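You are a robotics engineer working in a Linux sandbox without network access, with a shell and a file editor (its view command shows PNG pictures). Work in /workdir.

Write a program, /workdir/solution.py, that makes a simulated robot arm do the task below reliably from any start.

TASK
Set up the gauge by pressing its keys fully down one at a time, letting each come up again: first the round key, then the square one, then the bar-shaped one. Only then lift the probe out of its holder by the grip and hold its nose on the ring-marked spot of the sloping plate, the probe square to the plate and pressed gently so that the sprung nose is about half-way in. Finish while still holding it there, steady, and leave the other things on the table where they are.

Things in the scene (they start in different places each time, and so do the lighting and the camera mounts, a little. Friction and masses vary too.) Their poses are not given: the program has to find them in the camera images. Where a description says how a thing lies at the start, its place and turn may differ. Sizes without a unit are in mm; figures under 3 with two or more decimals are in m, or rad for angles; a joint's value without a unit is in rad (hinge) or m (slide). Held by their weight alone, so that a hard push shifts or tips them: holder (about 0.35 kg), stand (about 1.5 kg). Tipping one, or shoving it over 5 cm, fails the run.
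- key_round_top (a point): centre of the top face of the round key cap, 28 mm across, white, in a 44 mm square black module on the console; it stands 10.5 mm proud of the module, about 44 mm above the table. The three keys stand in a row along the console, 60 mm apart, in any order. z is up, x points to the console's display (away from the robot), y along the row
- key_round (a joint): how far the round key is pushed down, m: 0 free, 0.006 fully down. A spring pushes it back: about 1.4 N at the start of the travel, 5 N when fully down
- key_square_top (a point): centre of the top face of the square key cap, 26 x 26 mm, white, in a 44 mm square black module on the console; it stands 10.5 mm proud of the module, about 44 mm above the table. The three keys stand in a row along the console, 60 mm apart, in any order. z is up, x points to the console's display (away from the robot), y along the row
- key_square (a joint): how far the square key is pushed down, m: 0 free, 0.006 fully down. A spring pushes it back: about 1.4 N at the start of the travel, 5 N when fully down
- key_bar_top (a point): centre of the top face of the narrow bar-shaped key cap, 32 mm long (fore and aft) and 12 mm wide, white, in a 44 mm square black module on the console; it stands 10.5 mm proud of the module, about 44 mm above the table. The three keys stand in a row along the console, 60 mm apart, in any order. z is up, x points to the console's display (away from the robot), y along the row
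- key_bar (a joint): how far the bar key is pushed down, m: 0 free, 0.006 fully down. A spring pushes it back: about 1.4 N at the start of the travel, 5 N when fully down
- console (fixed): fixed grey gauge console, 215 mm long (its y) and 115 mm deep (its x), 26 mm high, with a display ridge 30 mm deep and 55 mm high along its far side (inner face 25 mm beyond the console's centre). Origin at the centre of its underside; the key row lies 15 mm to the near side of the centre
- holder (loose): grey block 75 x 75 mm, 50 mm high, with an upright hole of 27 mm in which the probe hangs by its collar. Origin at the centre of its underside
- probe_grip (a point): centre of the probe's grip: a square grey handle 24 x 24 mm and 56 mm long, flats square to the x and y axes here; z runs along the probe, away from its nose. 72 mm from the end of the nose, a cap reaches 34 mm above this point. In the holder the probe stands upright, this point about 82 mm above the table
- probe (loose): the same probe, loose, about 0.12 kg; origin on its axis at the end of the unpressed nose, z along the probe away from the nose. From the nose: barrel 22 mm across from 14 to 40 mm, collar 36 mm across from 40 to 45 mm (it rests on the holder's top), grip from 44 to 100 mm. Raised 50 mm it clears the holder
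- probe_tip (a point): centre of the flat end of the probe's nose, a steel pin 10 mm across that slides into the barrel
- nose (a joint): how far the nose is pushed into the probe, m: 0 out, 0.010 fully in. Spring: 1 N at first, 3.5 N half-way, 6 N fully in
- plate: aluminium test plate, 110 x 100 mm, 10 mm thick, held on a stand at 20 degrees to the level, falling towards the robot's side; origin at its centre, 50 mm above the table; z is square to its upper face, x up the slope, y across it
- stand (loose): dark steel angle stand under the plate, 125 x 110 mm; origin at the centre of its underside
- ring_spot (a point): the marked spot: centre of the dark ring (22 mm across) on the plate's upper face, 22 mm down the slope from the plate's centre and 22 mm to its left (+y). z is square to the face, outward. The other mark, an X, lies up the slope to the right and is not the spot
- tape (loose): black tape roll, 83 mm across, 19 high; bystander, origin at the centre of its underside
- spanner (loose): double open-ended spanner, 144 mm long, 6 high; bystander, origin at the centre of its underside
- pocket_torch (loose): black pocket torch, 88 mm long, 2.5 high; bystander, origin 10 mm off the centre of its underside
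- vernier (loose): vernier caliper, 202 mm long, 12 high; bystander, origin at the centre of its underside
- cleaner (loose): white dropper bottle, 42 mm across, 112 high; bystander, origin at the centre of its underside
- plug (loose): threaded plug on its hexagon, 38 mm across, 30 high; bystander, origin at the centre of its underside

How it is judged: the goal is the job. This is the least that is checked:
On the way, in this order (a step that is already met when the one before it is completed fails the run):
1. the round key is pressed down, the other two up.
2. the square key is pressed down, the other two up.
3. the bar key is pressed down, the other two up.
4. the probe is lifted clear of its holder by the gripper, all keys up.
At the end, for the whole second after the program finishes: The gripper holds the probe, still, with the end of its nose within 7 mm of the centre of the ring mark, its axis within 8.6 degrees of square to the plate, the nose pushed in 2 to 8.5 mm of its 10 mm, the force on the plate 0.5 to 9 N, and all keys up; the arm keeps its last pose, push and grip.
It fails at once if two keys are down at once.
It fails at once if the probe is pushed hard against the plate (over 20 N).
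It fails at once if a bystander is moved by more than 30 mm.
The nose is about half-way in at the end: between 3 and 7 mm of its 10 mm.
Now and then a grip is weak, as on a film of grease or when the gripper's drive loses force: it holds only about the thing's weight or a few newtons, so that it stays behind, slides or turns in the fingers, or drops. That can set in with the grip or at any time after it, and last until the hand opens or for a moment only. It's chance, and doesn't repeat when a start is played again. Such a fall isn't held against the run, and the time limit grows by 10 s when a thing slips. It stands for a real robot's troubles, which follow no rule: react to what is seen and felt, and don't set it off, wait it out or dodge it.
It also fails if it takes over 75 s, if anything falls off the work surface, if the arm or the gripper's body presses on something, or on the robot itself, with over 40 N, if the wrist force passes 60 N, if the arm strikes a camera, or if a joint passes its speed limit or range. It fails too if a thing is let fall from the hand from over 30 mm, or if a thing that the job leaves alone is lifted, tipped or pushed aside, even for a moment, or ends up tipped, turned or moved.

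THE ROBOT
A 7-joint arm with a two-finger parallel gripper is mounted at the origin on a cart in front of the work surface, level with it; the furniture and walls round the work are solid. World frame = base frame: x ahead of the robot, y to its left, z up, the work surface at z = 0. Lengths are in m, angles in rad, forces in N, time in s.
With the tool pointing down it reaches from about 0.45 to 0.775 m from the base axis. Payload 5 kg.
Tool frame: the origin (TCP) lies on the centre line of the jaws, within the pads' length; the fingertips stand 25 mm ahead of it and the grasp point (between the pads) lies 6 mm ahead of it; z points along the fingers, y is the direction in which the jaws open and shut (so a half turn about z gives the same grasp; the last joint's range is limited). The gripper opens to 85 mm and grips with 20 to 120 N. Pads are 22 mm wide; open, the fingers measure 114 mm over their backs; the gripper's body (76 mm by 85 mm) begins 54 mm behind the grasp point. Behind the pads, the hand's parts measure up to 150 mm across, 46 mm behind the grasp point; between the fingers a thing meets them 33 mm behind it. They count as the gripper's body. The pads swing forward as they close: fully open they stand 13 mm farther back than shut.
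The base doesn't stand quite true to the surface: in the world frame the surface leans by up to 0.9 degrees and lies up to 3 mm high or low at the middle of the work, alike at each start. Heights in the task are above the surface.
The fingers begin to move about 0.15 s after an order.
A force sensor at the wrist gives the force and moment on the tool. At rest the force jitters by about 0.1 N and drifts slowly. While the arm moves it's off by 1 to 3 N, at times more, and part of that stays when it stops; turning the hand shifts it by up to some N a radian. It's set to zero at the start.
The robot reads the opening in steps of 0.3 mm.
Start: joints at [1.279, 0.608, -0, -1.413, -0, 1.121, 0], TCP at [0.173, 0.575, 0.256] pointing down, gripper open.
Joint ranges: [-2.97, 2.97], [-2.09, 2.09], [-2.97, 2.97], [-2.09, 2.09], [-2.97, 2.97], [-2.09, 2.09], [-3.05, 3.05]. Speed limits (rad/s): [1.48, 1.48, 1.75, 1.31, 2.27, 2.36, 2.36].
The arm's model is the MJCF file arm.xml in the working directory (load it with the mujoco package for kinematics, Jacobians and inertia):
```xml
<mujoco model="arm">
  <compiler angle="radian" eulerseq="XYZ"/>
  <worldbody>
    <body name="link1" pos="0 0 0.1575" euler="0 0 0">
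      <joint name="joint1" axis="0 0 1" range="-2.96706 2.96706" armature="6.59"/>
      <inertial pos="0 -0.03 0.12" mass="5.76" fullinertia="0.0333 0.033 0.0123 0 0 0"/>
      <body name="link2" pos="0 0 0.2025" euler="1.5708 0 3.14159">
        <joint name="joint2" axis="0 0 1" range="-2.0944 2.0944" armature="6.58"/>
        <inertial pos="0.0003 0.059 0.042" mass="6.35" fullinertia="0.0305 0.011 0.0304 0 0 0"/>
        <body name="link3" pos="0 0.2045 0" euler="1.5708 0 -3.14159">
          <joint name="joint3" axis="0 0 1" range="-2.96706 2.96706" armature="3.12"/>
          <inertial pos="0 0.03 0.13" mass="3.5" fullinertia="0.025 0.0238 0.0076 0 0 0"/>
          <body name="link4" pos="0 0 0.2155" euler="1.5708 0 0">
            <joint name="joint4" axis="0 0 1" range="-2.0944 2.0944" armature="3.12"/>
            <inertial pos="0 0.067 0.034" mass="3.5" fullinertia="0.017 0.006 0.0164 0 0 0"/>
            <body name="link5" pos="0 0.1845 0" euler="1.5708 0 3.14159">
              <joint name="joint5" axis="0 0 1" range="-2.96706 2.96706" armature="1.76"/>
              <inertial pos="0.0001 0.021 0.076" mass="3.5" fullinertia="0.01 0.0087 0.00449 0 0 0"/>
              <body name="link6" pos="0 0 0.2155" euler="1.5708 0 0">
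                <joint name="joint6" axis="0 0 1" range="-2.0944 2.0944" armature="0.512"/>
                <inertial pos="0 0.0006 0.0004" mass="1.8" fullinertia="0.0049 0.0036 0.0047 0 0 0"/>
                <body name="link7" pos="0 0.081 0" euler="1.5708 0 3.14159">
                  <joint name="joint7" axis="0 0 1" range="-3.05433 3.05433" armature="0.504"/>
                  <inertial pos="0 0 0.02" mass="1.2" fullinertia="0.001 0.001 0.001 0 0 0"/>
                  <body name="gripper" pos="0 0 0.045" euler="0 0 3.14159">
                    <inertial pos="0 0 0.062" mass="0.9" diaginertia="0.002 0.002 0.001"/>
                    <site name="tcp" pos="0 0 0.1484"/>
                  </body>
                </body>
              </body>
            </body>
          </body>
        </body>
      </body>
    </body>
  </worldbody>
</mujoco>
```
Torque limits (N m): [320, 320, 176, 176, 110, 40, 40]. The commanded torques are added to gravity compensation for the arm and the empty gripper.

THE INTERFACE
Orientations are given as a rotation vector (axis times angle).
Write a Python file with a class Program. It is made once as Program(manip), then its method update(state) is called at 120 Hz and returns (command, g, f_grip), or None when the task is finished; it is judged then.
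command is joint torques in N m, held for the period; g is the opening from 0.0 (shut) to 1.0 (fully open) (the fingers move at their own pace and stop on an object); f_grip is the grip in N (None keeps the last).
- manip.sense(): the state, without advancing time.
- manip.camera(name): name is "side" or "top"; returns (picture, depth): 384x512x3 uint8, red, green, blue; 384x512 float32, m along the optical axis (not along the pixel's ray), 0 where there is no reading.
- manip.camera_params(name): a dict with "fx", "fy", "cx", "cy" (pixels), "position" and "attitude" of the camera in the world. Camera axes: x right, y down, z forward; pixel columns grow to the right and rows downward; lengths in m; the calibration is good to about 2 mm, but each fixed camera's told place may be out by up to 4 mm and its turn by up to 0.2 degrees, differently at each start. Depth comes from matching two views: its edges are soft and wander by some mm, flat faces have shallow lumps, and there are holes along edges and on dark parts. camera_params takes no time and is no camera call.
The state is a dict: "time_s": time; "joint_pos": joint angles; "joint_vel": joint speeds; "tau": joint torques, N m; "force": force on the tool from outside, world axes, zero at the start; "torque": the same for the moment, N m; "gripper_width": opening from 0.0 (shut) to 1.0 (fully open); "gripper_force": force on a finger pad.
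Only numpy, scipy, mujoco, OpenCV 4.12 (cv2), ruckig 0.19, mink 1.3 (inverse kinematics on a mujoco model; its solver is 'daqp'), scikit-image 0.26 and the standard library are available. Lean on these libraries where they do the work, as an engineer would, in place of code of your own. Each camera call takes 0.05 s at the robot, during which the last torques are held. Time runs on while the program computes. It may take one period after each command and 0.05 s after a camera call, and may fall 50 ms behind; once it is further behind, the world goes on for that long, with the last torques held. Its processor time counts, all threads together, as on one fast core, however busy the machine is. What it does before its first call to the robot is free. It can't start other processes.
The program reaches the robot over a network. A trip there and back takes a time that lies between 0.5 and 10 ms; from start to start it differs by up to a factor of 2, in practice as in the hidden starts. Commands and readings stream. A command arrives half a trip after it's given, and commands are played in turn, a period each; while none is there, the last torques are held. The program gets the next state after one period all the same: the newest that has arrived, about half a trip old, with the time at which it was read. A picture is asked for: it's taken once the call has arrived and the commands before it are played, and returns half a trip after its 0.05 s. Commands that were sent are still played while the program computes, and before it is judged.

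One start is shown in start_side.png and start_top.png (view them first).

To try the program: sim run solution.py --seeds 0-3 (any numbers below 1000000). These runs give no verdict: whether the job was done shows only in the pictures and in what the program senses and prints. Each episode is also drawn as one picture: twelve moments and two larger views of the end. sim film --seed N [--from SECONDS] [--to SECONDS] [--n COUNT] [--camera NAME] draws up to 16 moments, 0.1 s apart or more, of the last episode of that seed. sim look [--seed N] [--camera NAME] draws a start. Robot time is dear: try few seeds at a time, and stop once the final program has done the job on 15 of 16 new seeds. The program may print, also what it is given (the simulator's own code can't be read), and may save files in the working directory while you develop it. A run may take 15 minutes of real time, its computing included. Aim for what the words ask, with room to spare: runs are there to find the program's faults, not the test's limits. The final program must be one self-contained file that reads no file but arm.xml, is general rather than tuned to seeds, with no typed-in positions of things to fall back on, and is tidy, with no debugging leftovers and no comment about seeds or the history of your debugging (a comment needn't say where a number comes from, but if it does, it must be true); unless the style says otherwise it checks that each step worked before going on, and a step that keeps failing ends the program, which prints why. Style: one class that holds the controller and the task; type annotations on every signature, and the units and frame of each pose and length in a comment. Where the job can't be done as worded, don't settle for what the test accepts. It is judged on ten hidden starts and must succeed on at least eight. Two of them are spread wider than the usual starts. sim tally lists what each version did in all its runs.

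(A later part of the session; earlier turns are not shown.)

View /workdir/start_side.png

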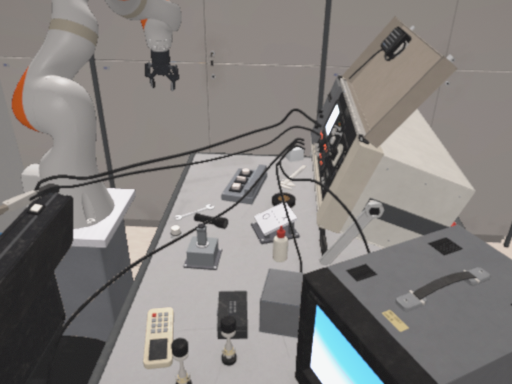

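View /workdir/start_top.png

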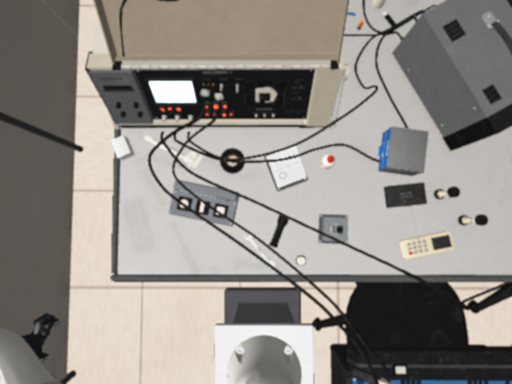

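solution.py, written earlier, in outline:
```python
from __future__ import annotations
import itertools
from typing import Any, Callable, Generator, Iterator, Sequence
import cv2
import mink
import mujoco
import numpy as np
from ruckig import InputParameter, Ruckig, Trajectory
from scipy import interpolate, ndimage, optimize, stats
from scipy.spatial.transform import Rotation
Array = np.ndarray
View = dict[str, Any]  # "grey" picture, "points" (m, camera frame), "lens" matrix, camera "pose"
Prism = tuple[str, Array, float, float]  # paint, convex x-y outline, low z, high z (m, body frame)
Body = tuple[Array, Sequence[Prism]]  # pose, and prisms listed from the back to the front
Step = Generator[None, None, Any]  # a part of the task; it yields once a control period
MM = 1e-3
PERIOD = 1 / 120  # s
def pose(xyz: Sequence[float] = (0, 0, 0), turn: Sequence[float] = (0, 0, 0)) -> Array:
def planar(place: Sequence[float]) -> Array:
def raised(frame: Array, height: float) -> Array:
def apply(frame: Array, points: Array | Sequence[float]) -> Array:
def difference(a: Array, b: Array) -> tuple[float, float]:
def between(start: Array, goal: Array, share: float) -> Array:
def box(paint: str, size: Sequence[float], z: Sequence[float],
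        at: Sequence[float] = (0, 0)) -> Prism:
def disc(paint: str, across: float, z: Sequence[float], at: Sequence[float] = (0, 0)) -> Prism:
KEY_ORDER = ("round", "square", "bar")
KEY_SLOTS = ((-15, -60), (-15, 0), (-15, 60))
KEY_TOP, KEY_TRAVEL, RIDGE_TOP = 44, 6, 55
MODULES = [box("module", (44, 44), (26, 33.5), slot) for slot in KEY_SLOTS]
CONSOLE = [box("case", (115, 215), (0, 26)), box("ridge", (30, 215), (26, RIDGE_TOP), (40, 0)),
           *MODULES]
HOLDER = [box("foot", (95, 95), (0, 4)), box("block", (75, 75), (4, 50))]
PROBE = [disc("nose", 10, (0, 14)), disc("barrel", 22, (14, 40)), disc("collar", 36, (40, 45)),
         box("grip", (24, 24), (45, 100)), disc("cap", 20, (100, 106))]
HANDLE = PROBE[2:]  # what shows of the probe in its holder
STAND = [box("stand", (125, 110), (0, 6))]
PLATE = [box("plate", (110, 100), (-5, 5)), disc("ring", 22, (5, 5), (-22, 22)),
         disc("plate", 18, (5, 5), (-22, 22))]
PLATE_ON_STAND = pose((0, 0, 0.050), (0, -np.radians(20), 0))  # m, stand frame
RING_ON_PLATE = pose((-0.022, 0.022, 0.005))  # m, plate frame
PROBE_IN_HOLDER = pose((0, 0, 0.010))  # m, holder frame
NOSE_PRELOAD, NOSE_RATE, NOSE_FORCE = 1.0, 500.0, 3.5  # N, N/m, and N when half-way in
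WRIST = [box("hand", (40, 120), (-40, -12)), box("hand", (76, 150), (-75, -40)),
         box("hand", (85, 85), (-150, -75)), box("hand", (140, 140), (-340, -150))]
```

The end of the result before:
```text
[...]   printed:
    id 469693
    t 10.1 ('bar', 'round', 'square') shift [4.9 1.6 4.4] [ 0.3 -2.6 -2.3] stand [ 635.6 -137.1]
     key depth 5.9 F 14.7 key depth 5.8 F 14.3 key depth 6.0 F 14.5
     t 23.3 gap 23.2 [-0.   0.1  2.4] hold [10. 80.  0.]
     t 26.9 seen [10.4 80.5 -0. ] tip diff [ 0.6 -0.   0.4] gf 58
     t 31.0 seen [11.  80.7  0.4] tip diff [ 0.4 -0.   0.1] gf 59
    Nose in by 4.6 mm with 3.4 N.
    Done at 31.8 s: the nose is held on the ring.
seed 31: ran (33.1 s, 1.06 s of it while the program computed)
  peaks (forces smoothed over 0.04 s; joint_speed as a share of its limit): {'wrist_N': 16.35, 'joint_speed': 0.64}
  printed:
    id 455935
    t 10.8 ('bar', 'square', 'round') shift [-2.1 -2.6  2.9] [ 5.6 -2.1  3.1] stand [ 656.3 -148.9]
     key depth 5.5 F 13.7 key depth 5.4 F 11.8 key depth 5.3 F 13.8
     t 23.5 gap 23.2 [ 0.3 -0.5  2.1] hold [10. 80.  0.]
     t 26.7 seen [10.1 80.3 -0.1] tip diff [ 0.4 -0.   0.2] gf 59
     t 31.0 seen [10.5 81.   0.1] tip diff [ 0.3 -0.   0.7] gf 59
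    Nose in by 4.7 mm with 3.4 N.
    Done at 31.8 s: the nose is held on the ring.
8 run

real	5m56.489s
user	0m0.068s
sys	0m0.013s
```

```bash
cd /workdir; cat > inj.py <<'E'

_Dev=Program
class Program(_Dev):
    t0=None; used=False
    def _press_key(s,n):
        yield
    def _measure(s):
        if s.t0 is None: s.t0=s.state['time_s']; s.mode=MODES.get(s.name,DEF); print('inject',s.mode,'at %.1f'%s.t0)
        return (yield from super()._measure())
    def _firm(s):
        if s.t0 and s.mode[0]=='weak' and not s.used and s.state['time_s']>s.t0+s.mode[1]: return False
        return super()._firm()
    def _recover(s,l):
        s.used=True
        p=yield from super()._recover(l); q=np.linalg.inv(s.table)@p
        print(' t %.1f found'%s.state['time_s'],q[:3,3]*1e3,'axis',q[:3,2]*100); return p
    def _plan_grasp(s,p):
        g=super()._plan_grasp(p); print(' plan',s.hold*[57.3,1e3,1e3],round(s.spin*57.3)); return g
    def update(s,st):
        r=super().update(st)
        if r and s.t0 and s.mode[0]=='open' and 0<st['time_s']-s.t0-s.mode[1]<s.mode[2]: r=(r[0],s.mode[3]/85,r[2])
        return r
E
(cat solution.py hook.py inj.py; echo "MODES={'484952':('open',.5,.4,40),'487208':('weak',.5),'471670':('open',1.6,.4,40),'487163':('open',.35,.4,40)};DEF=None") > dev.py; time sim run dev.py --seeds 0-3 | grep -v '^ *$'
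```

```text
seed 0: ran (54.65 s, 2.32 s of it while the program computed)
  peaks (forces smoothed over 0.04 s; joint_speed as a share of its limit): {'wrist_N': 9.01, 'joint_speed': 0.6}
  printed:
    id 484952
    t 11.4 ('square', 'round', 'bar') shift [-3.3 -0.1 -1.7] [-0.7  0.1 -1.7] stand [ 642.9 -101.7]
     plan [10. 80.  0.] -9
     t 16.0 gap 23.2 [ 0.4 -0.5  0.9] hold [10. 80.  0.]
    inject ('open', 0.5, 0.4, 40) at 17.6
    The probe is out of the hand; looking for it.
     t 19.6 gap 49.9 [ 0.5 -0.4  0.1] hold [10. 80.  0.]
     t 22.7 found [ 383.1 -331.    10. ] axis [  0.  -0. 100.]
     plan [10. 80.  0.] -9
     t 28.1 gap 0.0 [ 0.4 -0.8 -0. ] hold [10. 80.  0.]
    The probe is out of the hand; looking for it.
     t 28.8 gap 49.9 [ 0.5 -0.7 -0.1] hold [10. 80.  0.]
     t 32.8 found [ 387.2 -328.3   10. ] axis [  0.  -0. 100.]
     plan [10. 80.  0.] -9
     t 38.1 gap 0.0 [ 0.4 -0.5  0. ] hold [10. 80.  0.]
    The probe is out of the hand; looking for it.
     t 38.8 gap 49.9 [ 0.5 -0.6  0. ] hold [10. 80.  0.]
     t 42.7 found [ 385.4 -328.2   10. ] axis [  0.  -0. 100.]
     plan [10. 80.  0.] -9
     t 48.0 gap 0.0 [ 0.4 -0.5  0.1] hold [10. 80.  0.]
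    The probe is out of the hand; looking for it.
     t 48.7 gap 49.9 [ 0.5 -0.6  0.2] hold [10. 80.  0.]
     t 52.7 found [ 385.8 -328.4   10. ] axis [  0.  -0. 100.]
    Stopped at 52.7 s: the probe keeps slipping from the grip
seed 1: ran (41.86 s, 1.79 s of it while the program computed)
  peaks (forces smoothed over 0.04 s; joint_speed as a share of its limit): {'wrist_N': 15.35, 'joint_speed': 0.67}
  printed:
    id 487208
    t 10.3 ('round', 'bar', 'square') shift [ 2.7 -5.4  4.6] [-1.7 -6.2  3.7] stand [536.9 -56.7]
     plan [10. 80.  0.] -21
     t 15.0 gap 23.2 [0.  0.3 1.9] hold [10. 80.  0.]
    inject ('weak', 0.5) at 16.6
    The grip does not hold; putting the probe back to take it afresh.
     t 18.5 seen [10.  80.1  0.7] tip diff [-0.7 -0.   0.2] gf 59
     t 23.2 gap 49.9 [-0.3  0.1  0.3] hold [10.  80.1  0.7]
     t 27.1 found [ 517.4 -226.9   10. ] axis [ -0.  -0. 100.]
     plan [10. 80.  0.] -21
     t 32.0 gap 23.2 [-0.6  0.6  2.3] hold [10. 80.  0.]
     t 35.4 seen [10.5 79.9  1.1] tip diff [-0.5  0.  -0. ] gf 59
     t 39.6 seen [11.  80.4  1.3] tip diff [ 0.5 -0.   0.4] gf 59
    Nose in by 4.3 mm with 3.3 N.
    Done at 40.5 s: the nose is held on the ring.
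seed 2: ran (25.62 s, 1.23 s of it while the program computed)
  peaks (forces smoothed over 0.04 s; joint_speed as a share of its limit): {'wrist_N': 7.96, 'joint_speed': 0.51}
  printed:
    id 471670
    t 11.1 ('bar', 'round', 'square') shift [-3.  -2.  -0.6] [-1.  -3.1 -2.7] stand [658.9 -75.4]
     plan [10. 80.  0.] 18
     t 15.8 gap 23.7 [-0.1 -0.1  2.9] hold [10. 80.  0.]
    inject ('open', 1.6, 0.4, 40) at 17.3
    The probe is out of the hand; looking for it.
     t 20.1 gap 49.9 [ 0. -0.  0.] hold [10. 80.  0.]
     t 23.4 found [384.1   8.5  19.6] axis [91.7 38.6 -9.9]
    Stopped at 24.2 s: no grasp on the probe lets the arm bring it to the ring
seed 3: ran (23.26 s, 1.25 s of it while the program computed)
  peaks (forces smoothed over 0.04 s; joint_speed as a share of its limit): {'wrist_N': 10.22, 'joint_speed': 0.62}
  printed:
    id 487163
    t 10.1 ('bar', 'square', 'round') shift [ 0.7  4.2 -1.6] [-2.2  5.6  1. ] stand [530.2  30.2]
     plan [10. 80.  0.] 22
     t 14.8 gap 23.4 [ 0.2 -0.2  1.6] hold [10. 80.  0.]
    inject ('open', 0.35, 0.4, 40) at 16.4
    The probe is out of the hand; looking for it.
     t 18.5 gap 49.9 [ 0.2 -0.3 -0.1] hold [10. 80.  0.]
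     t 21.1 found [391.1  81.6  -4.7] axis [-45.2 -84.6  28.3]
    Stopped at 21.9 s: no grasp on the probe lets the arm bring it to the ring
seed 0 drawn, picture: /workdir/pics/film_31_0.png
seed 1 drawn, picture: /workdir/pics/film_31_1.png
seed 2 drawn, picture: /workdir/pics/film_31_2.png
seed 3 drawn, picture: /workdir/pics/film_31_3.png
4 run

real	5m28.304s
user	0m0.075s
sys	0m0.058s
```

```bash
cd /workdir; mkdir -p drops; cp logs/{484952,471670,487163}.pkl drops/; python - <<'E'
import pickle,cv2,numpy as np
from solution import *
rows=[]
for n in ('484952','471670','487163'):
    L,(looks,K)=pickle.load(open(f'drops/{n}.pkl','rb'))
    t,vs,tool,hold=[l for l in looks if len(l[1])==2][1]
    H=height_map(vs[0],K['table'],.135); H=cv2.applyColorMap((np.nan_to_num(H)/.135*255).clip(0,255).astype(np.uint8),cv2.COLORMAP_TURBO)[80:210,120:330][::-1,::-1]
    g=lambda v,c:cv2.cvtColor(cv2.resize(v['grey'][c],(660,420),interpolation=cv2.INTER_CUBIC).clip(0,255).astype(np.uint8),cv2.COLOR_GRAY2BGR)
    rows.append(np.hstack([g(vs[0],np.s_[150:290,180:400]),g(vs[1],np.s_[160:300,110:330]),cv2.resize(H,(660,420),interpolation=cv2.INTER_NEAREST)]))
cv2.imwrite('m.png',np.vstack(rows))
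E
```

View /workdir/m.png

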